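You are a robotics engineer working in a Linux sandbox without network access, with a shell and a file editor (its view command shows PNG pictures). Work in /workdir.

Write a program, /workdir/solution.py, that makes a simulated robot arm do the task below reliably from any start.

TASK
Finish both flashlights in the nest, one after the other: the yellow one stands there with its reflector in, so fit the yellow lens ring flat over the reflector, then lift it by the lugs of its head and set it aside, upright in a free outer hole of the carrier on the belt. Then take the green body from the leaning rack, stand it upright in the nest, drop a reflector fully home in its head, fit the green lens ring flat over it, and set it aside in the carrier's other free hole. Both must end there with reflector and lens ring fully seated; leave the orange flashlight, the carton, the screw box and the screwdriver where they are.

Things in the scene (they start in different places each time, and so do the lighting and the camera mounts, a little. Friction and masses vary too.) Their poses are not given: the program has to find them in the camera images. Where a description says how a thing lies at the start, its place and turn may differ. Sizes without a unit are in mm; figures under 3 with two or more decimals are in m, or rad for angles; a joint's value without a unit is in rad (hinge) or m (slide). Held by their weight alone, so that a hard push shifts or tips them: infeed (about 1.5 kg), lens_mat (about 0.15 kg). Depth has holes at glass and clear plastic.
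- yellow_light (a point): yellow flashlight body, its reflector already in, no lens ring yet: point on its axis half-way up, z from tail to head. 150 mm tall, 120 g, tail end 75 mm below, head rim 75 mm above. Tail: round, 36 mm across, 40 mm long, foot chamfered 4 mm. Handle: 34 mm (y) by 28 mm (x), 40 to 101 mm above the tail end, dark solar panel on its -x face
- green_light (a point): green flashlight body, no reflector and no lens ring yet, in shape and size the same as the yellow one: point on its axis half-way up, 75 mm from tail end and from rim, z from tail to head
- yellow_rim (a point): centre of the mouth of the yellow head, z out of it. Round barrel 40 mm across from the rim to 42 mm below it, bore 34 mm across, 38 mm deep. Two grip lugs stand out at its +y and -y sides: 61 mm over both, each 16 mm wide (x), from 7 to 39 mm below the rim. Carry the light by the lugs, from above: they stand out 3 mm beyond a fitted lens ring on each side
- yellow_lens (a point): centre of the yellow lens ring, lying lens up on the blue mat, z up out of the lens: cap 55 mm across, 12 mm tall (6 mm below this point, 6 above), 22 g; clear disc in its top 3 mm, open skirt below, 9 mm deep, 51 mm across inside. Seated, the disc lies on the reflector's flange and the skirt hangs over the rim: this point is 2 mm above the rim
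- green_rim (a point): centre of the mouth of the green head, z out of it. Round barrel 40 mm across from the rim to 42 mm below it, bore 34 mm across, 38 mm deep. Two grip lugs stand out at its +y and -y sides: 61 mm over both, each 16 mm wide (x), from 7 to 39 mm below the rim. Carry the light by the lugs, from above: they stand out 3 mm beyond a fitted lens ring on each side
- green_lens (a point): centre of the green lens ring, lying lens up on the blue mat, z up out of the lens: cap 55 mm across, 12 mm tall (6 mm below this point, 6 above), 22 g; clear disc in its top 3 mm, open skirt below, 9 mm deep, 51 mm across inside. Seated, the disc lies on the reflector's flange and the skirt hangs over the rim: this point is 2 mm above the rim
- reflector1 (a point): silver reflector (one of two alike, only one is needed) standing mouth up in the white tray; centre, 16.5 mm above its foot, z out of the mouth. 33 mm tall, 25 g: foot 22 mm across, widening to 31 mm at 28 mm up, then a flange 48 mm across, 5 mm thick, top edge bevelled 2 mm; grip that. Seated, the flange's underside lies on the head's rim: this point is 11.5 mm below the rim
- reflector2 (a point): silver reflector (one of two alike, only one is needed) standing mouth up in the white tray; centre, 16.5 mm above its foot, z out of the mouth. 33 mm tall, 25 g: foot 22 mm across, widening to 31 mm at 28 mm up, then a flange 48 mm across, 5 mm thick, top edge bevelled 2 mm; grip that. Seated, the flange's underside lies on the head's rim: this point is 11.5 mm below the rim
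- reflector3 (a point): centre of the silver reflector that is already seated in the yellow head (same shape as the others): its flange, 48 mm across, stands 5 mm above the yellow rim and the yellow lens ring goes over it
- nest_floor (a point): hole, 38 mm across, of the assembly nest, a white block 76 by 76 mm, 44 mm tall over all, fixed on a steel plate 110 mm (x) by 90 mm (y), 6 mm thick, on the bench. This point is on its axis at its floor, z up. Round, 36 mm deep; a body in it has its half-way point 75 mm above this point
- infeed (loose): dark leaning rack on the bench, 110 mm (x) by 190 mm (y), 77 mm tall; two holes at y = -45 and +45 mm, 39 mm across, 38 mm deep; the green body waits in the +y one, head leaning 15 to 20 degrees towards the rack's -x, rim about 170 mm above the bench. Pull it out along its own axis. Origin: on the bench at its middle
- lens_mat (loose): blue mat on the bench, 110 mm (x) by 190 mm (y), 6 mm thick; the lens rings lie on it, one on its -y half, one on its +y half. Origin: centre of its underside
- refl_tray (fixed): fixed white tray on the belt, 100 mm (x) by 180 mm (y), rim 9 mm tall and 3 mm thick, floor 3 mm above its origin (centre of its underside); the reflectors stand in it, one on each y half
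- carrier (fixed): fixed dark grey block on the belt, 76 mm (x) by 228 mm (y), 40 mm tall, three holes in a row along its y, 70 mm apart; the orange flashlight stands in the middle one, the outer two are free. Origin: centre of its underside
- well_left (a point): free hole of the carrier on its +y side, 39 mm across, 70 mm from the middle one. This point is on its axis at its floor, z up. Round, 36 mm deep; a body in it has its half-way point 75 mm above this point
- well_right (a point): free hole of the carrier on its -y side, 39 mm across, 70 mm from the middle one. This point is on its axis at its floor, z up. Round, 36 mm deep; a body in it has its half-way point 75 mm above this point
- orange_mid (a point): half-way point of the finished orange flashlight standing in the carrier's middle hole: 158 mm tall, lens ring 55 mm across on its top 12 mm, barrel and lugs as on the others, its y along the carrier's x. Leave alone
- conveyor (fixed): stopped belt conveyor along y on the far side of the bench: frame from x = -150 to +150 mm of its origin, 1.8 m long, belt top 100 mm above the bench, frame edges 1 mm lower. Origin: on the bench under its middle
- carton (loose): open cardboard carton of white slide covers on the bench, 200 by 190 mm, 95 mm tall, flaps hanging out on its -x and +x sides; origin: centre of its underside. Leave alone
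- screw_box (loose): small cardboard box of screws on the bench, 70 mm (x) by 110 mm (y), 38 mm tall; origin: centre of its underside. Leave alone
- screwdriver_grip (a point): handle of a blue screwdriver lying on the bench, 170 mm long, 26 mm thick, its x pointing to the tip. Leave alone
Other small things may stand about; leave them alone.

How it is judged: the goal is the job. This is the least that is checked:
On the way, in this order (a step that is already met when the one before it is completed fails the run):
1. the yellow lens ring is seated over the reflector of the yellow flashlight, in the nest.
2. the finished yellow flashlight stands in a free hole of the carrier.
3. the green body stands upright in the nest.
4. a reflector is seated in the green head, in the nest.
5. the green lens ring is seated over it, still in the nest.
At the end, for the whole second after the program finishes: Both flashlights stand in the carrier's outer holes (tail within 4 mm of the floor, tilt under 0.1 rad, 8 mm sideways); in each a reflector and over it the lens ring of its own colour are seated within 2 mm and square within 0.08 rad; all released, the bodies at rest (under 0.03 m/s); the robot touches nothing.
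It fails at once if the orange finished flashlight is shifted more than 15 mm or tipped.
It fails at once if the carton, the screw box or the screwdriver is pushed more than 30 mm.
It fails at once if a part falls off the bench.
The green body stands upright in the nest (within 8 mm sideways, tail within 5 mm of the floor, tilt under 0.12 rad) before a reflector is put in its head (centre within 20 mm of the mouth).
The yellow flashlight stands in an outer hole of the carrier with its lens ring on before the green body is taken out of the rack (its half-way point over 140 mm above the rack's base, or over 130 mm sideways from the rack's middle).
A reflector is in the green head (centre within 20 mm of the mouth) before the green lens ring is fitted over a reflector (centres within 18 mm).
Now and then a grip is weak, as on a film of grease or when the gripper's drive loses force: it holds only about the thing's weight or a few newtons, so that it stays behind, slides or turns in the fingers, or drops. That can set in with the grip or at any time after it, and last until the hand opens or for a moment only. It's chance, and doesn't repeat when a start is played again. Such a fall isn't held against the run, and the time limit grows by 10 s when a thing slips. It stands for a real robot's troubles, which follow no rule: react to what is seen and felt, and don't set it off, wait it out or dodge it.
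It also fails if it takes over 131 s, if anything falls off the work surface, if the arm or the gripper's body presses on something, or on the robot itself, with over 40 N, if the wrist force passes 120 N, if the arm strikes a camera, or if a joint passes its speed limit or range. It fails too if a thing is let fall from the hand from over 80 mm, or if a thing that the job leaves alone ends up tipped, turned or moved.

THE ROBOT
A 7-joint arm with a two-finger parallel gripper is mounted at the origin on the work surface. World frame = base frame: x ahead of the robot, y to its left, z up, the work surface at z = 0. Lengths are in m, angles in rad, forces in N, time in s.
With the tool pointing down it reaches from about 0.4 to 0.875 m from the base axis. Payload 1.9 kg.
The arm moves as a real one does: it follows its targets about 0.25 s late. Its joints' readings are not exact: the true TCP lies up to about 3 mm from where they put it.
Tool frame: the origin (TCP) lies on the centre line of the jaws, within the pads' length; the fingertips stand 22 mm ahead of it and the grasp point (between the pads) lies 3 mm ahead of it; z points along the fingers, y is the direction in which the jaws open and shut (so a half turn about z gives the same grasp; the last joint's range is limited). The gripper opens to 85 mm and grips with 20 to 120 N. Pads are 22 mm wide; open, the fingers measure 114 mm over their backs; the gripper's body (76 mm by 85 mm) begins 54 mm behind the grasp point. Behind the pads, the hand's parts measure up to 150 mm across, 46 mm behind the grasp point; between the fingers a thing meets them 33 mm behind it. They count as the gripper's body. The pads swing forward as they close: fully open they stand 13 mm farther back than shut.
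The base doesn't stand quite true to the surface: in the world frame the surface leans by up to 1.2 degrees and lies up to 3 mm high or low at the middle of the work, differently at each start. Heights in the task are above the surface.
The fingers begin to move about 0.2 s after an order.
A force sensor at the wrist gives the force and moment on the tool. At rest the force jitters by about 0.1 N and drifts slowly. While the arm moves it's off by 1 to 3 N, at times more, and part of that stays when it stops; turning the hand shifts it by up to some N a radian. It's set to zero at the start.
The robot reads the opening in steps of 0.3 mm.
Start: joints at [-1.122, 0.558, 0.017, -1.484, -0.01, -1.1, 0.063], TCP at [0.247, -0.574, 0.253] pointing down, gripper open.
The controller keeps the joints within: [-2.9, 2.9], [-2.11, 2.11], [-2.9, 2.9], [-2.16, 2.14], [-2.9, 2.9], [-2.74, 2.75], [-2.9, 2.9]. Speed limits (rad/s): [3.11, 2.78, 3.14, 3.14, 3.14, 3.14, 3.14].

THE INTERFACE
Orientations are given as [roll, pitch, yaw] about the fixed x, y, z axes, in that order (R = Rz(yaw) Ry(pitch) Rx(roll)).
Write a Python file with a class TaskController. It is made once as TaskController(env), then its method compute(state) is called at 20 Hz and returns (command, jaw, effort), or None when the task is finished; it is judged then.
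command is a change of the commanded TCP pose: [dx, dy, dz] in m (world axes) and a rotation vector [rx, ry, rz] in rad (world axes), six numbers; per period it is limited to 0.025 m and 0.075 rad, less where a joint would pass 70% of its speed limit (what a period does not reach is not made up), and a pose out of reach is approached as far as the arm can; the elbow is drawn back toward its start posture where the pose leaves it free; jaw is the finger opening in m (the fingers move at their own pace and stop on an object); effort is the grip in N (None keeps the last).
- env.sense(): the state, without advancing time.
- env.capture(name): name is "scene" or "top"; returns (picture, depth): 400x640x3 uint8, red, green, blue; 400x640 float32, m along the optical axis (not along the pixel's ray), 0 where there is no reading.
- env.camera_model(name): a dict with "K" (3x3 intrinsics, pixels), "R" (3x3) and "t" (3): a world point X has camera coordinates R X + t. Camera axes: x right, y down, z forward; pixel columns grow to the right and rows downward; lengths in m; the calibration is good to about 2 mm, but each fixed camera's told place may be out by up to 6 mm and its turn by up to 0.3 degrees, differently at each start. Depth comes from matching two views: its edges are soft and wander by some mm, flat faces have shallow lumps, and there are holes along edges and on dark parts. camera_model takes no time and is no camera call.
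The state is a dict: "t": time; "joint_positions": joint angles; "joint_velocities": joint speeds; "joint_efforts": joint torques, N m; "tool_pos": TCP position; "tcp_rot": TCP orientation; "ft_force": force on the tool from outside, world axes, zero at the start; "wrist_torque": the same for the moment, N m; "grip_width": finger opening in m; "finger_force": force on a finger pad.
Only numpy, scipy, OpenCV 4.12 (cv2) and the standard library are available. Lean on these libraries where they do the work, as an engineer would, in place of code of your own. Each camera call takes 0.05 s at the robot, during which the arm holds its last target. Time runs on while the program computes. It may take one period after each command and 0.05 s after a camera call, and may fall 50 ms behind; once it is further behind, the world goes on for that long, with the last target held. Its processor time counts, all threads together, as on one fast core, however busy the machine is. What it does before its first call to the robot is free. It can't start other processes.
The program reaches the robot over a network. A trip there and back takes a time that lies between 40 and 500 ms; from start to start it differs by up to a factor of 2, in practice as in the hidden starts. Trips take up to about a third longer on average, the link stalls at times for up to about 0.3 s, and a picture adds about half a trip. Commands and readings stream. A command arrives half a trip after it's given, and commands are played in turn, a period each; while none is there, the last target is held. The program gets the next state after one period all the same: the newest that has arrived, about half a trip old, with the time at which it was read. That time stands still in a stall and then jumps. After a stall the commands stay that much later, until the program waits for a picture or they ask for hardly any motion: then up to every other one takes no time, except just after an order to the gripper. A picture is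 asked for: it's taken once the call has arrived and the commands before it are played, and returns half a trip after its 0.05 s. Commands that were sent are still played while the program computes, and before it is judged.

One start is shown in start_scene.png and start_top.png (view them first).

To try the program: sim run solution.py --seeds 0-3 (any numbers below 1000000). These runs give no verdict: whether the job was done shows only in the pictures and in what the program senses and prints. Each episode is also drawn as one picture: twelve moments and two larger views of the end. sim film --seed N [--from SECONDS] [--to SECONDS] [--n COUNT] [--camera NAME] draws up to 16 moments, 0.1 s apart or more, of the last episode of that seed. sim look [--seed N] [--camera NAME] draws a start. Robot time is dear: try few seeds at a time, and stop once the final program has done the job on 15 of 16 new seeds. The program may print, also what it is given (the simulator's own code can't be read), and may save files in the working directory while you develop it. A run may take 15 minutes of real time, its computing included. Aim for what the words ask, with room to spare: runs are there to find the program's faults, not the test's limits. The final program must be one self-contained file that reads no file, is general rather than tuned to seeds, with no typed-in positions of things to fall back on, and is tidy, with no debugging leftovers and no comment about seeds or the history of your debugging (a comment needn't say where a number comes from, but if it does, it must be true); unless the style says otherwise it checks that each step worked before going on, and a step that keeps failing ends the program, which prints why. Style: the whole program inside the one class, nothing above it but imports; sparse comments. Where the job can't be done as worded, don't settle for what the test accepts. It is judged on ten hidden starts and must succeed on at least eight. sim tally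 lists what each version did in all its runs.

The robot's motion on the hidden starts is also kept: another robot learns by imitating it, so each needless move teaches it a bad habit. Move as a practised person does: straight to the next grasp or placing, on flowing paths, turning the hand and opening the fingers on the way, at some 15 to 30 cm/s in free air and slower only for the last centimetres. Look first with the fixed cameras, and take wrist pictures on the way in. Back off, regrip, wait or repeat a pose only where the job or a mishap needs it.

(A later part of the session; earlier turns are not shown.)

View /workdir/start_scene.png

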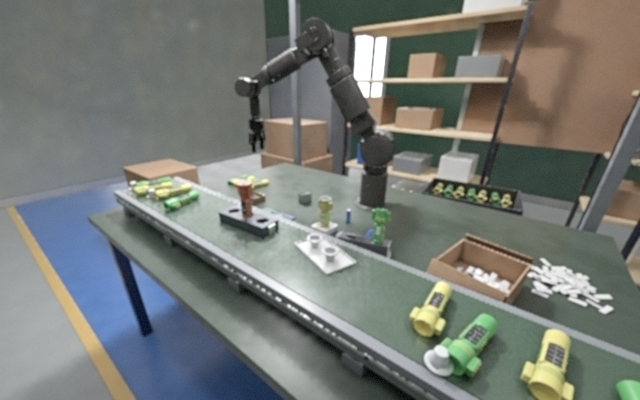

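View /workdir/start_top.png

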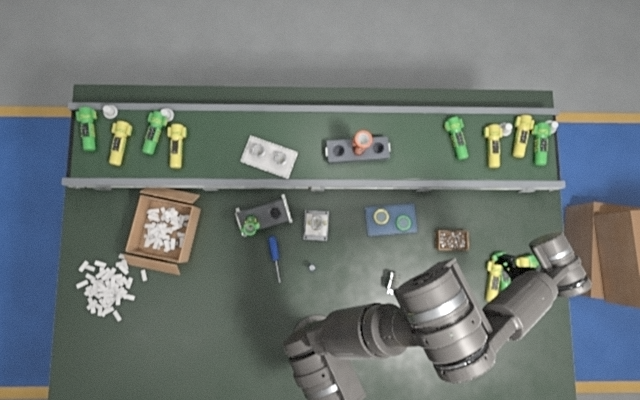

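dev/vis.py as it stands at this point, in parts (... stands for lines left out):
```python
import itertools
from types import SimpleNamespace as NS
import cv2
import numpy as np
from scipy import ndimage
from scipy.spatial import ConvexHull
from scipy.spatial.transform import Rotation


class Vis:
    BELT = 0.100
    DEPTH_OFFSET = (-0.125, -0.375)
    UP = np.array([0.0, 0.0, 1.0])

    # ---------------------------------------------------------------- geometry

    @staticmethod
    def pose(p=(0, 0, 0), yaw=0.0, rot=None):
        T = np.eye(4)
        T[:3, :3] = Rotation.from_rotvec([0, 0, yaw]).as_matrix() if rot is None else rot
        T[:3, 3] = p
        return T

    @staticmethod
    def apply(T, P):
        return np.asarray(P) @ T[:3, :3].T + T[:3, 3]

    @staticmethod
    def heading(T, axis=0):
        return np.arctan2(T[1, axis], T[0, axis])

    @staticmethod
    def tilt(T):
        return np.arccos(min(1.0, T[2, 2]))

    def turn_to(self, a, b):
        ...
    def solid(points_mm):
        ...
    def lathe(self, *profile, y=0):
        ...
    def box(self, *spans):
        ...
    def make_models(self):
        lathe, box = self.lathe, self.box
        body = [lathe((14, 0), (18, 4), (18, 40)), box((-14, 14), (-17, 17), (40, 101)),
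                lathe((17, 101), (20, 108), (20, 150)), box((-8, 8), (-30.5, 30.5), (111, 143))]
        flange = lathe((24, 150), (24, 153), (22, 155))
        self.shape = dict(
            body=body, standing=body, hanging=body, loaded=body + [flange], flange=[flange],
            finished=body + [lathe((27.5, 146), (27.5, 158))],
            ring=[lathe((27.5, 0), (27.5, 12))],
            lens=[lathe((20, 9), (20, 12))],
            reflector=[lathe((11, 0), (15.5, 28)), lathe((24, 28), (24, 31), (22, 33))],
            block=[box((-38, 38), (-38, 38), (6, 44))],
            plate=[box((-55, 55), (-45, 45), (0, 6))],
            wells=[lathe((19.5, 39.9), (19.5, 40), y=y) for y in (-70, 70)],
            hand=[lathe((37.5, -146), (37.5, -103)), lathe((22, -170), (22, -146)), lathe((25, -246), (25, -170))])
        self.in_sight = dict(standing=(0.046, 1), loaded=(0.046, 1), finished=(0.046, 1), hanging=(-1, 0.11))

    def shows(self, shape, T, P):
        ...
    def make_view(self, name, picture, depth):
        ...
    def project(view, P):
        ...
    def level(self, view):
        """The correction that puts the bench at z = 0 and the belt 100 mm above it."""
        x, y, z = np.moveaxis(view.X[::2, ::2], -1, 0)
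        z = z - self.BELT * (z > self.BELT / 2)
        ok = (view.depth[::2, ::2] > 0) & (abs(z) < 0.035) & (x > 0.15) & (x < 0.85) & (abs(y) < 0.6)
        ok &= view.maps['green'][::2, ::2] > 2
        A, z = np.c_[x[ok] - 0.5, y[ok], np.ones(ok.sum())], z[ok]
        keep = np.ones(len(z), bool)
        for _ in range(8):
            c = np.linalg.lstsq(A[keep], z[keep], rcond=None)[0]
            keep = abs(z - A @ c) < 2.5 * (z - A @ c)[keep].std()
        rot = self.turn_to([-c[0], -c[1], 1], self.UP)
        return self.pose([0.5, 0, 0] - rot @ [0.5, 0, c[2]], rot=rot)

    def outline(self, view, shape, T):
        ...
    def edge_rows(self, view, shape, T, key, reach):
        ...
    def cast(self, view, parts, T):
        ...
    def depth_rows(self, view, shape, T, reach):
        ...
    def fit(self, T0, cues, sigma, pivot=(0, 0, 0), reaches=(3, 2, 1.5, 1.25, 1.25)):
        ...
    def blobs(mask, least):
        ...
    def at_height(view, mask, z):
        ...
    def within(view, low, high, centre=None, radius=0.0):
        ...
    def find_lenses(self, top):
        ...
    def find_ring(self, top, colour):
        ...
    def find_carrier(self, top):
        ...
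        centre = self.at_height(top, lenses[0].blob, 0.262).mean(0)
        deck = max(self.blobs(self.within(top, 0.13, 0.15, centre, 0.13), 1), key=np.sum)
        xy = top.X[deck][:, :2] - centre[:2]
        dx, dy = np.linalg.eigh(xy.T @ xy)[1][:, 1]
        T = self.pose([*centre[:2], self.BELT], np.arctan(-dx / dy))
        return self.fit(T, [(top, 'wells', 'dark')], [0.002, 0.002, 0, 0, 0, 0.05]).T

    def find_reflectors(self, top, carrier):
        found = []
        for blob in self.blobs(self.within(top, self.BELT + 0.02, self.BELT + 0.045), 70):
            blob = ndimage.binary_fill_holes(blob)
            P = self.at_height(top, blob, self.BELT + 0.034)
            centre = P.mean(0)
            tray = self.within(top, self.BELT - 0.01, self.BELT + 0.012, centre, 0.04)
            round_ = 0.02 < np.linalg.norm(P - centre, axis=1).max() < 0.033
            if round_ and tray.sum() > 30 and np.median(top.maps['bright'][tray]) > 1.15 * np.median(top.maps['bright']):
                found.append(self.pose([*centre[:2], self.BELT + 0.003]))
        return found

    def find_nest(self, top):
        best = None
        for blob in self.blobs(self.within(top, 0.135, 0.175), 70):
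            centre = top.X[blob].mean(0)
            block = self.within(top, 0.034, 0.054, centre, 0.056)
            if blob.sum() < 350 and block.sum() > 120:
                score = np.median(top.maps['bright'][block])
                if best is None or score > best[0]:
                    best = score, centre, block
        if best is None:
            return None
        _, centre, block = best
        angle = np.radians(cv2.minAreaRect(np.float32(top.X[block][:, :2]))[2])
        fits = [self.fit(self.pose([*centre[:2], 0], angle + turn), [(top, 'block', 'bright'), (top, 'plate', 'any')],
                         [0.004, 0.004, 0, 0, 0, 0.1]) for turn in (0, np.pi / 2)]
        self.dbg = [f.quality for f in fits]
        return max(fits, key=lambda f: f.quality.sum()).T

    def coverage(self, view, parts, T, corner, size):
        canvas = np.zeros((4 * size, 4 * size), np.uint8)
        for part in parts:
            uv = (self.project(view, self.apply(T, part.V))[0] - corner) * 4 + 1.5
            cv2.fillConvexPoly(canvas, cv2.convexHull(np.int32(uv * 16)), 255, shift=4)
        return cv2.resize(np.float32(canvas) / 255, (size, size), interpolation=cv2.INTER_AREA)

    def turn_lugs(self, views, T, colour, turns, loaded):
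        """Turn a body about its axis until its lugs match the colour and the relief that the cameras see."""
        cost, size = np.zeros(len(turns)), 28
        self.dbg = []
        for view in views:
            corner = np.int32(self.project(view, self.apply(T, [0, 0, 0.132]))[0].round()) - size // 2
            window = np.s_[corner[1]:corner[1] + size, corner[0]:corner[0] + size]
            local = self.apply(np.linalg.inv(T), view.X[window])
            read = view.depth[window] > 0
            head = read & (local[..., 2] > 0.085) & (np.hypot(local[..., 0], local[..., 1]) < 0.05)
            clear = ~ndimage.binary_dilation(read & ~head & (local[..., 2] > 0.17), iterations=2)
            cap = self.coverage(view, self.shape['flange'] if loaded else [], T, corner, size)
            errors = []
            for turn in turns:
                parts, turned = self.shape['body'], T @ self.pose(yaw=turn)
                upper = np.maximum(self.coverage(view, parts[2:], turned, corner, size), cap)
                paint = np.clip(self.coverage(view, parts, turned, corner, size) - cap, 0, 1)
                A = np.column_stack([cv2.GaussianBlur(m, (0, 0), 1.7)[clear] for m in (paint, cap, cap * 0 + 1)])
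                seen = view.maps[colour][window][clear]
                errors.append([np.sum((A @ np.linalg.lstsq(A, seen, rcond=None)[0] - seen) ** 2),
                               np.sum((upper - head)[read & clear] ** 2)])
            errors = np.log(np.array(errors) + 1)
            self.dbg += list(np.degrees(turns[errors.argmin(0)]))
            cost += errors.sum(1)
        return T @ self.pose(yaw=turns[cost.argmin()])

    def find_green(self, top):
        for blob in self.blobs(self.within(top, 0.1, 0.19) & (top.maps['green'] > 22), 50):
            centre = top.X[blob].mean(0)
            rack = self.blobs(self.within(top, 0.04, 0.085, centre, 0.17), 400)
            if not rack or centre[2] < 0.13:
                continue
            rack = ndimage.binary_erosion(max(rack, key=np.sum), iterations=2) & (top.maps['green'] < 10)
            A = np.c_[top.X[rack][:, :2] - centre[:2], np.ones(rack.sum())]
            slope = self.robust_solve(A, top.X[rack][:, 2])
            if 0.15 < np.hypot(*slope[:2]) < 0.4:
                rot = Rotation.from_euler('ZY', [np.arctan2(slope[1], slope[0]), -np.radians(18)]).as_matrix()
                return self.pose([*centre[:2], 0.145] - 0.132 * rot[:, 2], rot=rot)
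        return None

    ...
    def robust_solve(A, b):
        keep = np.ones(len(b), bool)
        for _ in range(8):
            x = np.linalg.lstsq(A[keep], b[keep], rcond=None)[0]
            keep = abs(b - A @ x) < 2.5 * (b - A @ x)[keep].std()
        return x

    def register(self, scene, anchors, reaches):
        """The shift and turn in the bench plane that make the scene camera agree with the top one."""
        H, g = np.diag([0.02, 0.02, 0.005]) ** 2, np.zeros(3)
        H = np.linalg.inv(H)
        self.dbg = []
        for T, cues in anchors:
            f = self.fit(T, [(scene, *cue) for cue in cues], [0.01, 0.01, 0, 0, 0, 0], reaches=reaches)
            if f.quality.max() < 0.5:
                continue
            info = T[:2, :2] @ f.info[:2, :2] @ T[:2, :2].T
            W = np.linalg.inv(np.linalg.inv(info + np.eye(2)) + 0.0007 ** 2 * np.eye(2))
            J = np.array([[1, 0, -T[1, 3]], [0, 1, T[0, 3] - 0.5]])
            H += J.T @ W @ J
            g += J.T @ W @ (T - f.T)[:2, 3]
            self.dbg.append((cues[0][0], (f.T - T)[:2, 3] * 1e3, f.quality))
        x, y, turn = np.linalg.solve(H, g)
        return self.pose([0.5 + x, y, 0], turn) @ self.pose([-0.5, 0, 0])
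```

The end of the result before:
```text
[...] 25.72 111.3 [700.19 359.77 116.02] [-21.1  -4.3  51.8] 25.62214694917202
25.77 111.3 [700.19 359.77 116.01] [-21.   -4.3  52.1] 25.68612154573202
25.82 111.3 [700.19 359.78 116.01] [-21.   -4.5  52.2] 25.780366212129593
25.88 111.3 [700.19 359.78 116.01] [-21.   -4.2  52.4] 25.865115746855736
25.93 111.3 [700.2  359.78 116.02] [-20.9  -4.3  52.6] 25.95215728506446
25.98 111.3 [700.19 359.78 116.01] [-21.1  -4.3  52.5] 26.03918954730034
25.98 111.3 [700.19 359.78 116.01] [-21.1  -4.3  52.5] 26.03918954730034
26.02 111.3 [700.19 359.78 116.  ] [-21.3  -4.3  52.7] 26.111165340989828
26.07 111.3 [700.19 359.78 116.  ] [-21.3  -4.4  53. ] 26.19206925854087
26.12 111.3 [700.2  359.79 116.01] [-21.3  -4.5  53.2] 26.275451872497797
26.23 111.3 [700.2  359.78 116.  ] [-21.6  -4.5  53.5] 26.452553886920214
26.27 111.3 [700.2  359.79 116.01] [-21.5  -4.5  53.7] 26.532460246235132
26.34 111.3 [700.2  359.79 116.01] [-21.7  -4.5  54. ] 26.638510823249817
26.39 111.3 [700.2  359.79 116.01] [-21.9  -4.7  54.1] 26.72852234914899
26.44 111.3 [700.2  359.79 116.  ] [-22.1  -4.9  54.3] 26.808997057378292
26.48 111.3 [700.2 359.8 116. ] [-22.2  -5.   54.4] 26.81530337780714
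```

```bash
cd /workdir; cat > solution.py <<'E'
import itertools
from types import SimpleNamespace as NS

import cv2
import numpy as np
from scipy import ndimage
from scipy.interpolate import BSpline
from scipy.spatial import ConvexHull
from scipy.spatial.transform import Rotation


class TaskController:
    """Poses are 4x4 matrices in the bench frame (z = 0 on the bench) unless they are the robot's own.
    A thing's origin is the middle of its foot."""

    class Mishap(Exception):
        pass

    DT = 0.05
    SPEED, ACCEL, SPIN = 0.28, 0.55, 1.25
    BELT = 0.100
    UP = np.array([0.0, 0.0, 1.0])
    DOWN = np.diag([1.0, -1.0, -1.0, 1.0])
    DEPTH_OFFSET = (-0.125, -0.375)  # where depth is sampled within a colour pixel
    # Per kind of part: width across the grip, TCP height over its foot, opening, grip, how far it sinks into its seat.
    KINDS = dict(
        ring=NS(width=0.055, tcp=0.0213, opening=0.069, effort=40, sink=0.009),
        reflector=NS(width=0.048, tcp=0.0435, opening=0.064, effort=40, sink=0.028),
        body=NS(width=0.061, tcp=0.1350, opening=0.078, effort=60, sink=0.036))

    def __init__(self, env):
        self.env = env
        self.make_models()
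        self.cams, self.where, self.sightings = {}, {}, []
        self.jaw, self.effort = 0.085, 40
        self.held = self.grip = self.cmd = self.state = None
        self.steps = self.job()

    def compute(self, state):
        self.state = state
        if self.cmd is None:
            self.cmd = self.reported()
        target = next(self.steps, None)
        if target is None:
            return None
        turn = Rotation.from_matrix(target[:3, :3] @ self.cmd[:3, :3].T).as_rotvec()
        command = np.r_[target[:3, 3] - self.cmd[:3, 3], turn]
        self.cmd = target
        return command, self.jaw, self.effort

    def note(self, *a):
        pass

    # ---------------------------------------------------------------- the job

    def job(self):
        try:
            self.survey()
            yield from self.fit_ring('yellow')
            yield from self.set_aside('yellow')
            yield from self.stand_green()
            yield from self.fit_reflector()
            yield from self.fit_ring('green')
            yield from self.set_aside('green')
            yield from self.follow([self.shifted(self.cmd, 0.07 * self.UP)], 0.15)
            yield from self.settle()
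            self.look('scene'), self.look('top')
        except self.Mishap as why:
            print('Stopped:', why)

    def fit_ring(self, colour):
        name, body = colour + ' ring', self.where[colour]
        seat = body @ self.pose([0, 0, 0.146])
        hands = self.half_turns(seat @ self.pose([0, 0, self.KINDS['ring'].tcp]) @ self.DOWN)
        yield from self.pick(name, self.round_grasp([name], hands)[1], 0.012)
        yield from self.place(seat, self.nearest(hands), self.KINDS['body'].opening)

    def set_aside(self, colour):
        hands = self.half_turns(self.where[colour] @ self.pose([0, 0, self.KINDS['body'].tcp]) @ self.DOWN)
        yield from self.pick(colour, self.nearest(hands), 0.04)
        well = min(self.wells, key=lambda T: np.linalg.norm((T - self.nest)[:3, 3]))
        hands = [T @ np.linalg.inv(self.grip) for T in self.half_turns(well)]
        yield from self.place(well, self.nearest(hands), self.KINDS['body'].opening)
        self.wells = [T for T in self.wells if T is not well]

    def stand_green(self):
        middle = self.where['green'] @ self.pose([0, 0, 0.129])
        for angle in np.radians(np.arange(0, 26, 2)):
            hand = middle @ self.pose(rot=Rotation.from_euler('y', angle).as_matrix()) @ self.pose([0, 0, 0.006]) @ self.DOWN
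            if self.in_reach(hand):
                break
        yield from self.pick('green', self.nearest(self.half_turns(hand)), 0.044)
        seat = self.pose(self.nest[:3, 3] + 0.008 * self.UP)
        hands = [seat @ self.pose(yaw=a) @ np.linalg.inv(self.grip) for a in np.radians(np.arange(0, 360, 10))]
        hands = [T for T in hands if self.in_reach(T)] or hands
        hand = max(hands, key=lambda T: min(self.clearance([T], 0.085), 0.012) - 0.002 * self.turn_cost(self.hand(), T))
        yield from self.place(seat, hand, self.KINDS['body'].opening)

    def fit_reflector(self):
        seat = self.where['green'] @ self.pose([0, 0, 0.122])
        over = seat @ self.pose([0, 0, self.KINDS['reflector'].tcp])
        hands = [over @ self.pose(yaw=a) @ self.DOWN for a in np.radians(np.arange(0, 360, 15))]
        name, hand = self.round_grasp([n for n in self.where if n.startswith('reflector')], [self.hand()])
        yield from self.pick(name, hand, 0.015)
        yield from self.place(seat, self.nearest(hands), self.KINDS['ring'].opening)

    # ---------------------------------------------------------------- picking and placing

    def kind(self, name):
        return self.KINDS['ring' if 'ring' in name else 'reflector' if 'reflector' in name else 'body']

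    def half_turns(self, T):
        return [T, T @ self.pose(yaw=np.pi)]

    def turn_cost(self, start, hand):
        last_joint = np.angle(np.exp(1j * (np.arctan2(hand[1, 3], hand[0, 3]) - self.heading(hand))))
        was = np.angle(np.exp(1j * (np.arctan2(start[1, 3], start[0, 3]) - self.heading(start))))
        turn = abs(np.angle(np.exp(1j * (self.heading(hand) - self.heading(start)))))
        return turn + 20 * (abs(last_joint) > 2.45 or abs(last_joint - was) > 2.9)

    def nearest(self, hands):
        now = self.hand()
        return min(hands, key=lambda T: self.turn_cost(now, T))

    @staticmethod
    def in_reach(hand):
        wrist = hand[:3, 3] - 0.3 * hand[:3, 2]
        return np.linalg.norm(wrist - [0, 0, 0.3]) > 0.44

    def round_grasp(self, names, then):
        """The part and the turn of the hand that leave the fingers room and need the least turning."""
        now, options = self.hand(), []
        for name in names:
            kind = self.kind(name)
            hands = [self.where[name] @ self.pose([0, 0, kind.tcp], a) @ self.DOWN for a in np.radians(np.arange(0, 360, 10))]
            things = self.obstacles(name)
            things = things[things[:, 2] > self.where[name][2, 3] + 0.008]
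            for hand in hands:
                room = self.clearance([hand], kind.opening, things, floor=True)
                cost = self.turn_cost(now, hand) + min(self.turn_cost(hand, T) for T in then)
                cost += 3 * np.linalg.norm((hand - self.nest)[:2, 3]) - 400 * min(room, 0.012)
                options.append((cost, name, hand, room))
        best = min(options, key=lambda o: o[0])
        self.note('room', best[1], best[3] * 1e3)
        return best[1:3]

    def pick(self, name, hand, pull):
        kind, thing = self.kind(name), self.where[name]
        back = -hand[:3, 2]
        self.effort = kind.effort
        if np.linalg.norm((self.hand() - hand)[:3, 3]) < 0.04:
            self.jaw = kind.opening
            yield from self.follow([self.to_robot(hand)], 0.07)
        elif len(self.sightings) < 2:
            yield from self.travel(self.shifted(hand, 0.025 * back), 0.01 * back, kind.opening)
            yield from self.settle()
            self.sight_hand(self.look('scene'))
            yield from self.follow([self.to_robot(hand)], 0.06)
        else:
            yield from self.travel(hand, (0.042 if kind is self.KINDS['body'] else 0.025) * back, kind.opening)
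        yield from self.rest(3)
        self.jaw = 0.0
        yield from self.rest(8)
        yield from self.until(lambda: self.state['finger_force'] > 5 or self.state['grip_width'] < kind.width - 0.006, 2.0)
        self.note('picked', name)
        if abs(self.state['grip_width'] - kind.width) > 0.004:
            raise self.Mishap(f'the {name} was not between the fingers')
        self.held, self.grip = name, np.linalg.inv(self.hand()) @ thing
        self.grip[1, 3] -= self.apply(self.grip, [0, 0, min(kind.tcp, 0.129)])[1]
        self.width = self.state['grip_width']
        self.exit = pull * thing[:3, 2]
        del self.where[name]

    def place(self, seat, hand, opening):
        name, kind = self.held, self.kind(self.held)
        body = kind is self.KINDS['body']
        hand = self.seated(hand, seat)
        gap = 0.014 if body else 0.010
        yield from self.travel(self.shifted(hand, (kind.sink + gap) * self.UP), 0.012 * self.UP)
        yield from self.settle()
        view = self.look('scene')
        self.sight_hand(view)
        self.sight_load(view)
        hand = self.seated(hand, seat)
        short = yield from self.lower(self.to_robot(hand), kind.sink)
        self.note('placed', name, short * 1e3)
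        if short > 0.004:
            raise self.Mishap(f'the {name} did not go home')
        self.where[name] = self.pose(seat[:3, 3], self.heading(hand @ self.grip, 1) - np.pi / 2)
        self.held, self.jaw = None, opening
        self.exit = -hand[:3, 2] * (0.04 if body else 0.018)
        yield from self.rest(8)

    def seated(self, hand, seat):
        """The hand pose nearest to this one that stands the held part square on the seat."""
        part = hand @ self.grip
        return self.pose(seat[:3, 3], rot=self.turn_to(part[:3, 2], self.UP) @ part[:3, :3]) @ np.linalg.inv(self.grip)

    def lower(self, home, sink):
        """Feed the part down, slowly through the mouth of its seat. Returns how far short of home it stopped."""
        up, start = self.to_bench_frame[2, :3], self.cmd
        top = (start - home)[:3, 3] @ up
        turn = Rotation.from_matrix(start[:3, :3] @ home[:3, :3].T).as_rotvec()
        aside = (start - home)[:3, 3] - top * up
        level, speed, free, last = top, 0.0, self.state['ft_force'], []
        for _ in range(160):
            self.check_hold()
            reached = (self.reported() - home)[:3, 3] @ up
            push = (self.state['ft_force'] - free) @ up
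            last.append((self.state['t'], reached))
            still = all(abs(h - reached) < 0.0004 for t, h in last if t > last[-1][0] - 0.2) and last[-1][0] > last[0][0] + 0.3
            if push > 25 or (push > 4 and still) or (level < 0 and (reached < 0.001 or (push > 2 and reached < 0.003))):
                break
            end = -0.001 if reached < sink - 0.005 else max(sink - 0.012, -0.001)
            cap = 0.022 if sink - 0.009 < level < sink + 0.002 else 0.05
            speed = min(cap, speed + 0.015, np.sqrt(2 * 0.15 * max(level - end, 0)))
            level = max(level - speed * self.DT, min(end, level))
            rest = self.ease(np.clip((level - sink - 0.002) / max(top - sink - 0.002, 1e-4), 0, 1))
            yield self.pose(home[:3, 3] + level * up + rest * aside, rot=Rotation.from_rotvec(rest * turn).as_matrix() @ home[:3, :3])
        self.note('lower', aside * 1e3, np.degrees(turn), 'F', self.state['ft_force'] - free, 'at', (self.reported() - home)[:3, 3] * 1e3)
        return reached

    def check_hold(self):
        if self.held and self.state['grip_width'] < self.width - 0.004:
            raise self.Mishap(f'the {self.held} slipped out of the fingers')

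    # ---------------------------------------------------------------- moving

    def reported(self):
        return self.pose(self.state['tool_pos'], rot=Rotation.from_euler('xyz', self.state['tcp_rot']).as_matrix())

    def hand(self):
        return self.to_bench(self.cmd)

    def rest(self, periods):
        for _ in range(periods):
            yield self.cmd

    def until(self, test, limit):
        for _ in range(int(limit / self.DT)):
            if test():
                return
            yield self.cmd

    def settle(self):
        yield from self.rest(6)
        yield from self.until(lambda: np.linalg.norm((self.reported() - self.cmd)[:3, 3]) < 0.004, 2.0)

    @staticmethod
    def ease(u):
        return u * u * (3 - 2 * u)

    def blend(self, start, goal, P, progress):
        turn = Rotation.from_matrix(goal[:3, :3] @ start[:3, :3].T).as_rotvec()
        poses = np.tile(np.eye(4), (len(P), 1, 1))
        poses[:, :3, 3] = P
        poses[:, :3, :3] = Rotation.from_rotvec(np.outer(progress, turn)).as_matrix() @ start[:3, :3]
        return poses

    def follow(self, goals, speed):
        u = np.linspace(0, 1, 30)
        P = self.cmd[:3, 3] + np.outer(u, (goals[0] - self.cmd)[:3, 3])
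        yield from self.play(self.blend(self.cmd, goals[0], P, self.ease(u)), np.full(len(u), speed))

    def play(self, poses, caps, jaw=None, jaw_from=0):
        """Run through the robot's poses within the limits of speed, acceleration and turning rate."""
        P = poses[:, :3, 3]
        R = Rotation.from_matrix(poses[:, :3, :3])
        turns = (R[1:] * R[:-1].inv()).as_rotvec()
        steps = np.diff(P, axis=0)
        ds = np.linalg.norm(steps, axis=1) + 1e-7
        bend = np.linalg.norm(np.diff(steps / ds[:, None], axis=0), axis=1) / ds[1:]
        v = np.minimum(caps, np.r_[0, np.sqrt(1.6 * self.ACCEL / (bend + 1e-6)), 0])
        v[1:] = np.minimum(v[1:], self.SPIN * ds / (np.linalg.norm(turns, axis=1) + 1e-9))
        for i in range(1, len(v)):
            v[i] = min(v[i], np.sqrt(v[i - 1] ** 2 + 2 * self.ACCEL * ds[i - 1]))
        for i in range(len(v) - 2, -1, -1):
            v[i] = min(v[i], np.sqrt(v[i + 1] ** 2 + 1.5 * self.ACCEL * ds[i]))
        t = np.r_[0, np.cumsum(2 * ds / (v[1:] + v[:-1]))]
        at = np.interp(np.arange(-1, t[-1] / self.DT + 2) * self.DT, t, np.arange(len(t)))
        for x in ndimage.uniform_filter1d(at, 3, mode='nearest')[1:]:
            i = min(int(x), len(ds) - 1)
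            self.check_hold()
            if jaw and i >= jaw_from:
                self.jaw = jaw
            yield self.pose(P[i] + (x - i) * steps[i], rot=(Rotation.from_rotvec((x - i) * turns[i]) * R[i]).as_matrix())

    def travel(self, goal, entry, jaw=None):
        """Leave straight, take the shortest clear arc, and come in straight from goal + entry."""
        start, goal = self.cmd, self.to_robot(goal)
        a, b = start[:3, 3] + self.exit, goal[:3, 3] + entry
        lead = [v / max(np.linalg.norm(v), 1e-9) for v in (self.exit, entry)]
        across = np.cross(b - a, self.UP) / max(np.hypot(*(b - a)[:2]), 0.05)
        shapes = []
        for rise_a, rise_b, rise, bow in itertools.product((0.025, 0.06, 0.11, 0.17), (0.02, 0.06, 0.11, 0.17), (0, 0.04, 0.1), (0, -0.05, 0.05, -0.11, 0.11)):
            p, q = a + rise_a * lead[0], b + rise_b * lead[1]
            mid = (p + q) / 2 + bow * across + rise * self.UP
            mid[:2] *= max(1, 0.41 / np.hypot(*mid[:2]))
            shapes.append(np.array([a, p, mid, q, b]))
        u = np.linspace(0, 1, 91)
        curves = BSpline.design_matrix(u, [0, 0, 0, 1 / 3, 2 / 3, 1, 1, 1], 2).toarray() @ np.array(shapes)
        arcs = np.cumsum(np.linalg.norm(np.diff(curves, axis=1, prepend=curves[:, :1]), axis=2), axis=1)
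        things, width, best = self.obstacles(), max(jaw or 0, self.state['grip_width']), None
        things = things[np.linalg.norm(things[:, :2] - (a + b)[:2] / 2, axis=1) < np.linalg.norm(b - a) / 2 + 0.13]
        for n, k in enumerate(np.argsort(arcs[:, -1])):
            arc = arcs[k]
            poses = self.blend(start, goal, curves[k], self.ease(np.clip((arc / arc[-1] - 0.03) / 0.9, 0, 1)))
            probe = np.searchsorted(arc, np.arange(0, arc[-1], 0.015))
            wanted = np.minimum(0.022, 0.5 * np.minimum(arc, arc[-1] - arc)[probe])
            spare = self.clearance(self.to_bench(start) @ np.linalg.inv(start) @ poses[probe], width, things, wanted)
            if best is None or spare > best[0]:
                best = spare, poses
            if spare > 0:
                break
        self.note('route', n, best[0] * 1e3, arc[-1])
        line = np.linspace(0, 1, 13)
        out = [self.shifted(start, s * self.exit) for s in line[:-1] if self.exit.any()]
        into = [self.shifted(goal, (1 - s) * entry) for s in line[1:]]
        caps = np.r_[np.full(len(out), 0.08 if self.held else 0.14), np.full(len(u), self.SPEED), np.linspace(0.13, 0.05, len(into))]
        self.exit = np.zeros(3)
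        yield from self.play(np.array(out + list(best[1]) + into), caps, jaw, len(out) + 10)

    def obstacles(self, but=None):
        a = np.arange(12) * np.pi / 6
        disc = np.vstack([r * np.c_[np.cos(a), np.sin(a), 0 * a] for r in (0.5, 1)])
        points = [self.fixed]
        for name, T in self.where.items():
            if name != but:
                tops = ([(0.0275, 0.012)] if 'ring' in name else [(0.024, 0.033)] if 'reflector' in name
                        else [(0.018, 0.09), (0.03, 0.143), (0.024, 0.155)])
                points += [self.apply(T, r * disc + z * self.UP) for r, z in tops]
        return np.vstack(points)

    def clearance(self, hands, width, things=None, wanted=0.0, floor=False):
        """The least room, beyond that wanted, between the hand with its load and columns under the given points."""
        hands, things = np.array(hands), self.obstacles() if things is None else things
        drop = self.kind(self.held).tcp if self.held else 0.022
        offset = things - hands[:, None, :3, 3]
        i, j = np.nonzero((offset[..., 2] > -drop - 0.035) & (offset[..., 0] ** 2 + offset[..., 1] ** 2 < 0.12 ** 2))
        x, y, z = np.einsum('ni,nij->jn', offset[i, j], hands[i, :3, :3])
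        x, y, half = abs(x), abs(y), width / 2
        room = np.full(len(x), 1.0)
        for dx, dy, tip in ((0.012, half + 0.015, 0.018), (0.019, half + 0.034, -0.02), (0.039, 0.043, -0.051)):
            room = np.minimum(room, np.max([x - dx, y - dy, z - tip - floor * (tip > 0)], axis=0))
        if self.held:
            for radius, height in ((0.02, 0), (0.031, 0.108)) if drop > 0.1 else ((0.028, 0),):
                d = things[j] - (hands @ self.grip @ [0, 0, height, 1])[i, :3]
                room = np.minimum(room, np.maximum(np.hypot(d[:, 0], d[:, 1]) - radius, -d[:, 2]))
        return np.min(room - np.broadcast_to(wanted, len(hands))[i], initial=0.05)

    # ---------------------------------------------------------------- hand and eye

    def drift(self, p):
        """Where the hand is seen less where the joints put it: a rigid error plus a local one, fitted to all sightings."""
        def kernel(a, b):
            lever_a, lever_b = (np.cross(np.eye(3), x - [0.5, 0, 0.1]) for x in (a, b))
            local = 0.001 ** 2 * np.exp(-np.sum((a - b) ** 2) / (2 * 0.3 ** 2))
            return (0.005 ** 2 + local) * np.eye(3) + 0.0025 ** 2 * lever_a @ lever_b.T
        K = np.block([[kernel(a.p, b.p) + (a is b) * a.cov for b in self.sightings] for a in self.sightings])
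        return np.hstack([kernel(p, s.p) for s in self.sightings]) @ np.linalg.solve(K, np.hstack([s.drift for s in self.sightings]))

    def to_bench(self, T):
        T = self.to_bench_frame @ T
        return self.shifted(T, self.drift(T[:3, 3]))

    def to_robot(self, T):
        return np.linalg.inv(self.to_bench_frame) @ self.shifted(T, -self.drift(T[:3, 3]))

    def sight_hand(self, view):
        told = self.to_bench_frame @ self.reported()
        T = self.fit(self.to_bench(self.reported()), [(view, 'hand', 'depth')], [0.006] * 3 + [0] * 3, reaches=(4, 3, 2)).T
        f = self.fit(T, [(view, 'hand', 'depth'), (view, 'hand', 'any')], [0.004] * 3 + [0] * 3, reaches=(2, 1.5, 1.25))
        self.note('hand', (f.T - told)[:3, 3] * 1e3, 'was', self.drift(told[:3, 3]) * 1e3, f.quality)
        if f.quality[0] > 0.6:
            self.sightings.append(NS(p=self.apply(told, [0, 0, -0.16]), drift=(f.T - told)[:3, 3], cov=np.diag([0.001, 0.001, 0.0018]) ** 2))

    def sight_load(self, view):
        if self.kind(self.held) is not self.KINDS['body']:
            return
        hand = self.to_bench(self.reported())
        f = self.fit(hand @ self.grip, [(view, 'hanging', 'depth'), (view, 'hanging', 'any')],
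                     [0.0015, 0.0007, 0.001, 0.005, 0.03, 0.02], pivot=(0, 0, 0.129))
        self.note('load', (f.T - hand @ self.grip)[:3, 3] * 1e3, f.quality)
        self.grip = np.linalg.inv(hand) @ f.T

    def look(self, name):
        view = self.make_view(name, *self.env.capture(name))
        self.state = self.env.sense()
        return view

    def survey(self):
        shots = {name: self.env.capture(name) for name in ('top', 'scene')}
        told = {}
        for name, shot in shots.items():
            model = self.env.camera_model(name)
            told[name] = self.pose(-model['R'].T @ model['t'], rot=model['R'].T)
            self.cams[name] = model['K'], told[name]
            self.cams[name] = model['K'], self.level(self.make_view(name, *shot)) @ told[name]
        top = self.make_view('top', *shots['top'])

        carrier, self.nest, green = self.find_carrier(top), self.find_nest(top), self.find_green(top)
        rings = {c + ' ring': self.find_ring(top, c) for c in ('yellow', 'green')}
        reflectors = {f'reflector {k + 1}': T for k, T in enumerate(self.find_reflectors(top))}
        found = {'carrier': carrier, 'nest': self.nest, 'green body': green, 'reflectors': reflectors or None, **rings}
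        if any(T is None for T in found.values()):
            raise self.Mishap('could not find: ' + ', '.join(n for n, T in found.items() if T is None))
        yellow = self.turn_lugs(top, self.pose(self.nest[:3, 3] + 0.008 * self.UP), 'yellow')
        orange = carrier @ self.pose([0, 0, 0.004], np.pi / 2)
        self.wells = [carrier @ self.pose([0, y, 0.004], np.pi / 2) for y in (-0.07, 0.07)]

        for keys, reaches in ((['depth'], (4, 3, 2, 2)), (['depth', 'any'], (2, 1.5, 1.25))):
            scene = self.make_view('scene', *shots['scene'])
            shift = self.register(scene, [(orange, 'finished'), (yellow, 'loaded')], keys, reaches)
            self.cams['scene'] = scene.K, shift @ scene.E
        scene = self.make_view('scene', *shots['scene'])
        self.where = {'yellow': yellow, 'green': self.refine_green(green, top, scene), **rings, **reflectors}
        self.map_obstacles(top)

        a, b = (self.cams[n][1] @ np.linalg.inv(told[n]) for n in told)
        rot = Rotation.from_matrix([a[:3, :3], b[:3, :3]]).mean().as_matrix()
        middle = np.array([0.5, 0, 0])
        self.to_bench_frame = self.pose(self.apply((a + b) / 2, middle) - rot @ middle, rot=rot)
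        # The bench is known to lie within a few mm of the robot's z = 0 at the middle of the work.
        self.sightings = [NS(p=middle, drift=-self.apply(self.to_bench_frame, middle) * self.UP, cov=np.diag([1, 1, 0.0022]) ** 2)]
        self.exit = np.zeros(3)
        self.note('survey', {n: T[:3, 3] * 1e3 for n, T in self.where.items()}, np.degrees(self.heading(yellow)), np.degrees(self.tilt(self.where['green'])))

    def map_obstacles(self, top):
        P = top.X[self.within(top, 0.014, 0.28)]
        for name, T in self.where.items():
            x, y, z = self.apply(np.linalg.inv(T), P).T
            foot = 0.05 if self.kind(name) is self.KINDS['body'] else -0.01
            P = P[(np.hypot(x, y) > (0.045 if foot > 0 else 0.036)) | (z < foot)]
        P = P[np.argsort(-P[:, 2])]
        cells = np.int64(P[:, :2] / 0.009 + 500)
        self.fixed = P[np.unique(cells[:, 0] * 1000 + cells[:, 1], return_index=True)[1]]

E
python3 - <<'E'
s=open('/workdir/dev/vis.py').read()
s=s[s.index("    # ---------------------------------------------------------------- geometry"):]
s=s.replace('''    @staticmethod
    def heading''','''    @staticmethod
    def shifted(T, offset):
        T = T.copy()
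        T[:3, 3] += offset
        return T

    @staticmethod
    def heading''')
s=s.replace('''        A, z = np.c_[x[ok] - 0.5, y[ok], np.ones(ok.sum())], z[ok]
        keep = np.ones(len(z), bool)
        for _ in range(8):
            c = np.linalg.lstsq(A[keep], z[keep], rcond=None)[0]
            keep = abs(z - A @ c) < 2.5 * (z - A @ c)[keep].std()
''','''        c = self.robust_solve(np.c_[x[ok] - 0.5, y[ok], np.ones(ok.sum())], z[ok])
''')
s=s.replace("        self.dbg = [f.quality for f in fits]\n","").replace("def find_reflectors(self, top, carrier)","def find_reflectors(self, top)")
s=s.replace("flange=[flange],","flange=[flange],\n            bore=[lathe((17, 149.9), (17, 150))],")
s=s.replace("loaded=(0.046, 1), finished=(0.046, 1)","loaded=(0.046, 0.145), finished=(0.046, 0.145)")
a=s.index("    def turn_lugs");b=s.index("    def find_green")
s=s[:a]+'''    def turn_lugs(self, top, T, colour):
        """Turn an upright body about its axis until its lugs match the colour and the relief seen from above."""
        size, turns, errors = 28, np.radians(np.arange(-90, 90, 4)), []
        corner = np.int32(self.project(top, self.apply(T, [0, 0, 0.132]))[0].round()) - size // 2
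        window = np.s_[corner[1]:corner[1] + size, corner[0]:corner[0] + size]
        x, y, z = np.moveaxis(self.apply(np.linalg.inv(T), top.X[window]), -1, 0)
        head, read, seen = (z > 0.085) & (np.hypot(x, y) < 0.05), top.depth[window] > 0, top.maps[colour][window].ravel()
        cap = self.coverage(top, self.shape['flange'], T, corner, size)
        for turn in turns:
            parts, turned = self.shape['body'], T @ self.pose(yaw=turn)
            upper = np.maximum(self.coverage(top, parts[2:], turned, corner, size), cap)
            paint = np.clip(self.coverage(top, parts, turned, corner, size) - cap, 0, 1)
            A = np.column_stack([cv2.GaussianBlur(m, (0, 0), 1.7).ravel() for m in (paint, cap, np.ones_like(cap))])
            errors.append(np.sum((A @ np.linalg.lstsq(A, seen, rcond=None)[0] - seen) ** 2) * np.sum((upper - head)[read] ** 2))
        return T @ self.pose(yaw=turns[np.argmin(errors)])

'''+s[b:]
s=s.replace("-np.radians(18)","-np.radians(19)").replace("0.145] - 0.132 * rot[:, 2], rot=rot)\n        return None\n",'''0.15] - 0.131 * rot[:, 2], rot=rot)
        return None

    def refine_green(self, T, top, scene):
        cues = [(top, 'standing', 'any'), (top, 'standing', 'green'), (top, 'bore', 'dark'),
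                (scene, 'standing', 'any'), (scene, 'standing', 'depth')]
        f = self.fit(T, cues, [0.006, 0.006, 0.002, 0.015, 0.015, 0.07], pivot=(0, 0, 0.13))
        self.note('green', self.apply(f.T, [0, 0, .15]) * 1e3, f.quality)
        return f.T
''')
a=s.index("    def register")
s=s[:a]+'''    def register(self, scene, anchors, keys, reaches):
        """The shift and turn in the bench plane that make the scene camera agree with the top one."""
        H, g = np.diag([0.02 ** -2, 0.02 ** -2, 0.004 ** -2]), np.zeros(3)
        for T, shape in anchors:
            f = self.fit(T, [(scene, shape, key) for key in keys], [0.01, 0.01, 0, 0, 0, 0], reaches=reaches)
            info = T[:2, :2] @ f.info[:2, :2] @ T[:2, :2].T
            W = np.linalg.inv(np.linalg.inv(info + np.eye(2)) + 0.0007 ** 2 * np.eye(2)) * (f.quality[0] > 0.5)
            J = np.array([[1, 0, -T[1, 3]], [0, 1, T[0, 3] - 0.5]])
            H += J.T @ W @ J
            g += J.T @ W @ (T - f.T)[:2, 3]
        x, y, turn = np.linalg.solve(H, g)
        return self.pose([0.5 + x, y, 0], turn) @ self.pose([-0.5, 0, 0])
'''
open('/workdir/solution.py','a').write(s)
E
cat > dev/tail.py <<'E'


import pickle, time
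np.set_printoptions(precision=1, suppress=True, linewidth=200)
_Base = TaskController
class _Env:
    def __init__(s, env): s.env=env; s.shots=[]
    def sense(s): return s.env.sense()
    def camera_model(s,n): return s.env.camera_model(n)
    def capture(s,n):
        r=s.env.capture(n); s.shots.append(dict(name=n,shot=r,st=s.env.sense(),held=s.c.held,grip=None if s.c.grip is None else s.c.grip.copy(),where=dict(s.c.where),i=len(s.c.log))); return r
class TaskController(_Base):
    def __init__(s, env):
        e=_Env(env); e.c=s; s.log=[]; s.notes=[]; super().__init__(e)
    def note(s,*a):
        a=[round(float(x),2) if isinstance(x,(float,np.floating)) else x for x in a]
        a=[(x*100).astype(int) if isinstance(x,np.ndarray) and x.size and x.min()>=0 and x.max()<=1 and k==len(a)-1 and a[0] in('hand','load','green','seen') else x for k,x in enumerate(a)]
        t=' '.join(str(x) for x in a).replace('array','');s.notes.append((len(s.log),t)); print('%.1f'%s.state['t'],t)
    def compute(s,st):
        try: r=super().compute(st)
        except Exception:
            import traceback; traceback.print_exc(); r=None
        s.log.append((st,s.cmd,s.jaw,s.held))
        if r is None:
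            m={n:s.env.camera_model(n) for n in('top','scene')}
            key='%04d'%(abs(m['top']['t'][0])*1e6%1e4)
            print('key',key)
            pickle.dump(dict(log=s.log,notes=s.notes,shots=s.env.shots,models=m,cams=s.cams,M=getattr(s,'to_bench_frame',None),sightings=[vars(x) for x in s.sightings],nest=getattr(s,'nest',None)),open('/workdir/data/run_%s.pkl'%key,'wb'))
        return r
E
cat > dev/go.sh <<'E'
cd /workdir; cat solution.py dev/tail.py > dev/rec.py; sim run dev/rec.py --seeds $1
E
cat > dev/fake.py <<'E'
# offline dry run: recorded start pictures, ideal arm
import sys,pickle,numpy as np,time
sys.path.insert(0,'/workdir')
from solution import *
np.set_printoptions(precision=1, suppress=True, linewidth=200)
class Env:
    def __init__(s,D): s.D=D; s.st=dict(D['st'])
    def sense(s): return s.st
    def camera_model(s,n): return s.D[n+'_m']
    def capture(s,n): return s.D[n][0]
class C(TaskController):
    def note(s,*a):
        if a[0] not in('hand','load','lower','picked','placed'): print('%.1f'%s.state['t'],*a)
    def sight_load(s,v):pass
    def sight_hand(s,v):s.sightings.append(NS(**vars(s.sightings[0])))
    def check_final(s):pass
    def pick(s,n,*a):
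        s.w=s.kind(n).width; yield from super().pick(n,*a)
for k in range(4):
    e=Env(pickle.load(open(f'/workdir/data/cap{k}.pkl','rb')));c=C(e);mx=np.zeros(2)
    while True:
        t0=time.process_time();r=c.compute(e.st);dt=time.process_time()-t0
        if dt>.08:print('   cpu',round(dt,2))
        if r is None:break
        mx=np.maximum(mx,[np.linalg.norm(r[0][:3]),np.linalg.norm(r[0][3:])])
        e.st=dict(e.st,t=e.st['t']+.05,tool_pos=c.cmd[:3,3],tcp_rot=Rotation.from_matrix(c.cmd[:3,:3]).as_euler('xyz'),grip_width=r[1] or c.w,finger_force=0 if r[1] else 20)
    print('END',e.st['t'],mx*1e3)
E
OMP_NUM_THREADS=1 python3 dev/fake.py
```

```text
0.0 green [ 354.4 -217.3  170. ] [0.8 0.3 0.5 0.8 0.9]
0.0 survey {'yellow': array([457. ,  94.6,   8. ]), 'green': array([ 399.5, -239.8,   28.7]), 'yellow ring': array([430.3, 338.2,   6. ]), 'green ring': array([398.6, 439.4,   6. ]), 'reflector 1': array([679.4, -56.8, 103. ]), 'reflector 2': array([ 658.7, -133.7,  103. ])} -38.0 19.659325052874273
0.0 room yellow ring 16.67953792519458
0.0 route 239 -16.201964070581333 1.0735638119385837
   cpu 3.96
   cpu 0.22
5.9 route 9 5.505531466610224 0.33969316175813363
10.7 route 239 -34.425942172437104 0.6276078471337306
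   cpu 1.35
15.8 route 11 0.4481648050842901 0.5454563059508515
   cpu 0.12
19.7 route 239 -30.493537547610845 0.6799006435895091
   cpu 1.34
25.0 room reflector 1 14.201495478882595
25.0 route 239 -4.724782279095317 0.6201096100659617
   cpu 1.64
27.7 route 3 8.67061391575516 0.30852164463256143
31.6 room green ring 12.205829943592875
31.6 route 9 3.2433124485060536 0.4209807767135889
   cpu 0.1
34.7 route 5 0.6275024428743157 0.4198890040032616
39.7 route 239 -34.906485125863306 0.674481442035849
   cpu 2.61
   cpu 0.25
END 45.649999999999544 [14.4 57.1]
0.0 green [ 329.6 -294.8  167.9] [0.5 0.2 0.4 0.6 0.9]
0.0 survey {'yellow': array([472.1, -98.6,   8. ]), 'green': array([ 375.9, -306.7,   25.7]), 'yellow ring': array([377.5, 216.6,   6. ]), 'green ring': array([404.4, 308.5,   6. ]), 'reflector 1': array([ 689.9, -172.2,  103. ]), 'reflector 2': array([681.5, -95. , 103. ])} -22.0 18.60025529930556
0.0 room yellow ring 15.869154315197664
0.0 route 239 -16.483813902443256 0.9534776723535106
   cpu 3.92
   cpu 0.19
5.4 route 4 0.9450666572208208 0.3922307542074944
10.5 route 239 -34.50107521522064 0.681564556003717
   cpu 1.77
15.1 route 8 0.7548918266880207 0.5785381857822873
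   cpu 0.11
19.1 route 239 -29.85493769206331 0.6403432183989038
   cpu 1.63
23.4 room reflector 2 13.073326658010284
23.4 route 239 -3.301257287604522 0.5998199046071677
   cpu 2.17
25.9 route 3 10.004995412224861 0.2551731314257148
29.6 room green ring 12.640294634493936
29.6 route 12 7.12709784280324 0.4769307637324373
   cpu 0.24
32.9 route 4 1.0816372750103824 0.46797496335289623
   cpu 0.11
38.1 route 239 -33.745948910889375 0.7634329957678977
   cpu 3.03
   cpu 0.61
END 44.29999999999962 [14.5 63.5]
0.0 green [ 413.8 -323.   168.6] [0.9 0.3 0.5 0.7 0.9]
0.0 survey {'yellow': array([ 412.4, -129.1,    8. ]), 'green': array([ 462.5, -325.1,   26.7]), 'yellow ring': array([485.5, 202.8,   6. ]), 'green ring': array([501.2, 290.6,   6. ]), 'reflector 1': array([797.2, 538.2, 103. ]), 'reflector 2': array([680.5, 230.3, 103. ]), 'reflector 3': array([629.7, 165.9, 103. ])} 29.999999999999996 18.97295097412384
0.0 room yellow ring 12.811341575103441
0.0 route 148 11.32243091408925 0.8960294869145793
   cpu 3.53
5.4 route 3 4.103182171036227 0.40301154236694764
   cpu 0.25
10.5 route 239 -34.55691142572387 0.6684202576304594
   cpu 1.23
15.5 route 3 1.564576206343194 0.35357678372558393
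19.0 route 239 -30.7096105237752 0.5989164453280377
   cpu 1.33
24.3 room reflector 1 13.503824859038216
24.3 route 239 -1.0599577332364267 1.0442236882032736
   cpu 3.01
28.9 route 37 1.2015677173464225 0.8307438055468728
   cpu 0.32
34.7 room green ring 4.32554679357796
34.7 route 15 0.9280822128013948 0.49844208562849157
   cpu 0.13
38.1 route 239 -0.5941380809238554 0.7856913912654544
   cpu 1.62
43.5 route 239 -34.02084228981343 0.6795538252579968
   cpu 1.78
   cpu 0.55
END 49.64999999999932 [14.3 65.2]
0.0 green [ 295.  -300.   166.5] [0.7 0.2 0.5 0.3 0.8]
0.0 survey {'yellow': array([413.4,  61.4,   8. ]), 'green': array([ 343.7, -301.1,   24.6]), 'yellow ring': array([430. , 365.3,   6. ]), 'green ring': array([429.1, 278.9,   6. ]), 'reflector 1': array([644.7, 174.5, 103. ]), 'reflector 2': array([646.4, 254. , 103. ])} 53.99999999999999 18.94554738588714
0.0 room yellow ring 12.51382897374092
0.0 route 239 -20.35184996010657 1.0950474269912118
   cpu 3.24
6.0 route 3 2.08485614504416 0.3723584050654483
11.0 route 239 -31.873463864010617 0.6596715503782523
   cpu 0.76
16.5 route 10 0.8278257713210841 0.5176363260316261
20.4 route 239 -29.722744009493262 0.7327928213313097
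   cpu 0.91
25.3 room reflector 2 28.57407323724289
25.3 route 239 -3.6142636340020866 0.6460722058636964
   cpu 1.15
28.1 route 4 1.7602702508885057 0.3458651884316926
32.1 room green ring 24.372904934271318
32.1 route 10 4.420161189345472 0.3108286847616896
   cpu 0.08
35.5 route 14 1.9245994747217645 0.32860861346014336
   cpu 0.09
40.2 route 239 -34.213317154073174 0.6947843798995909
   cpu 1.74
   cpu 0.35
END 46.24999999999951 [14.4 65.3]
```

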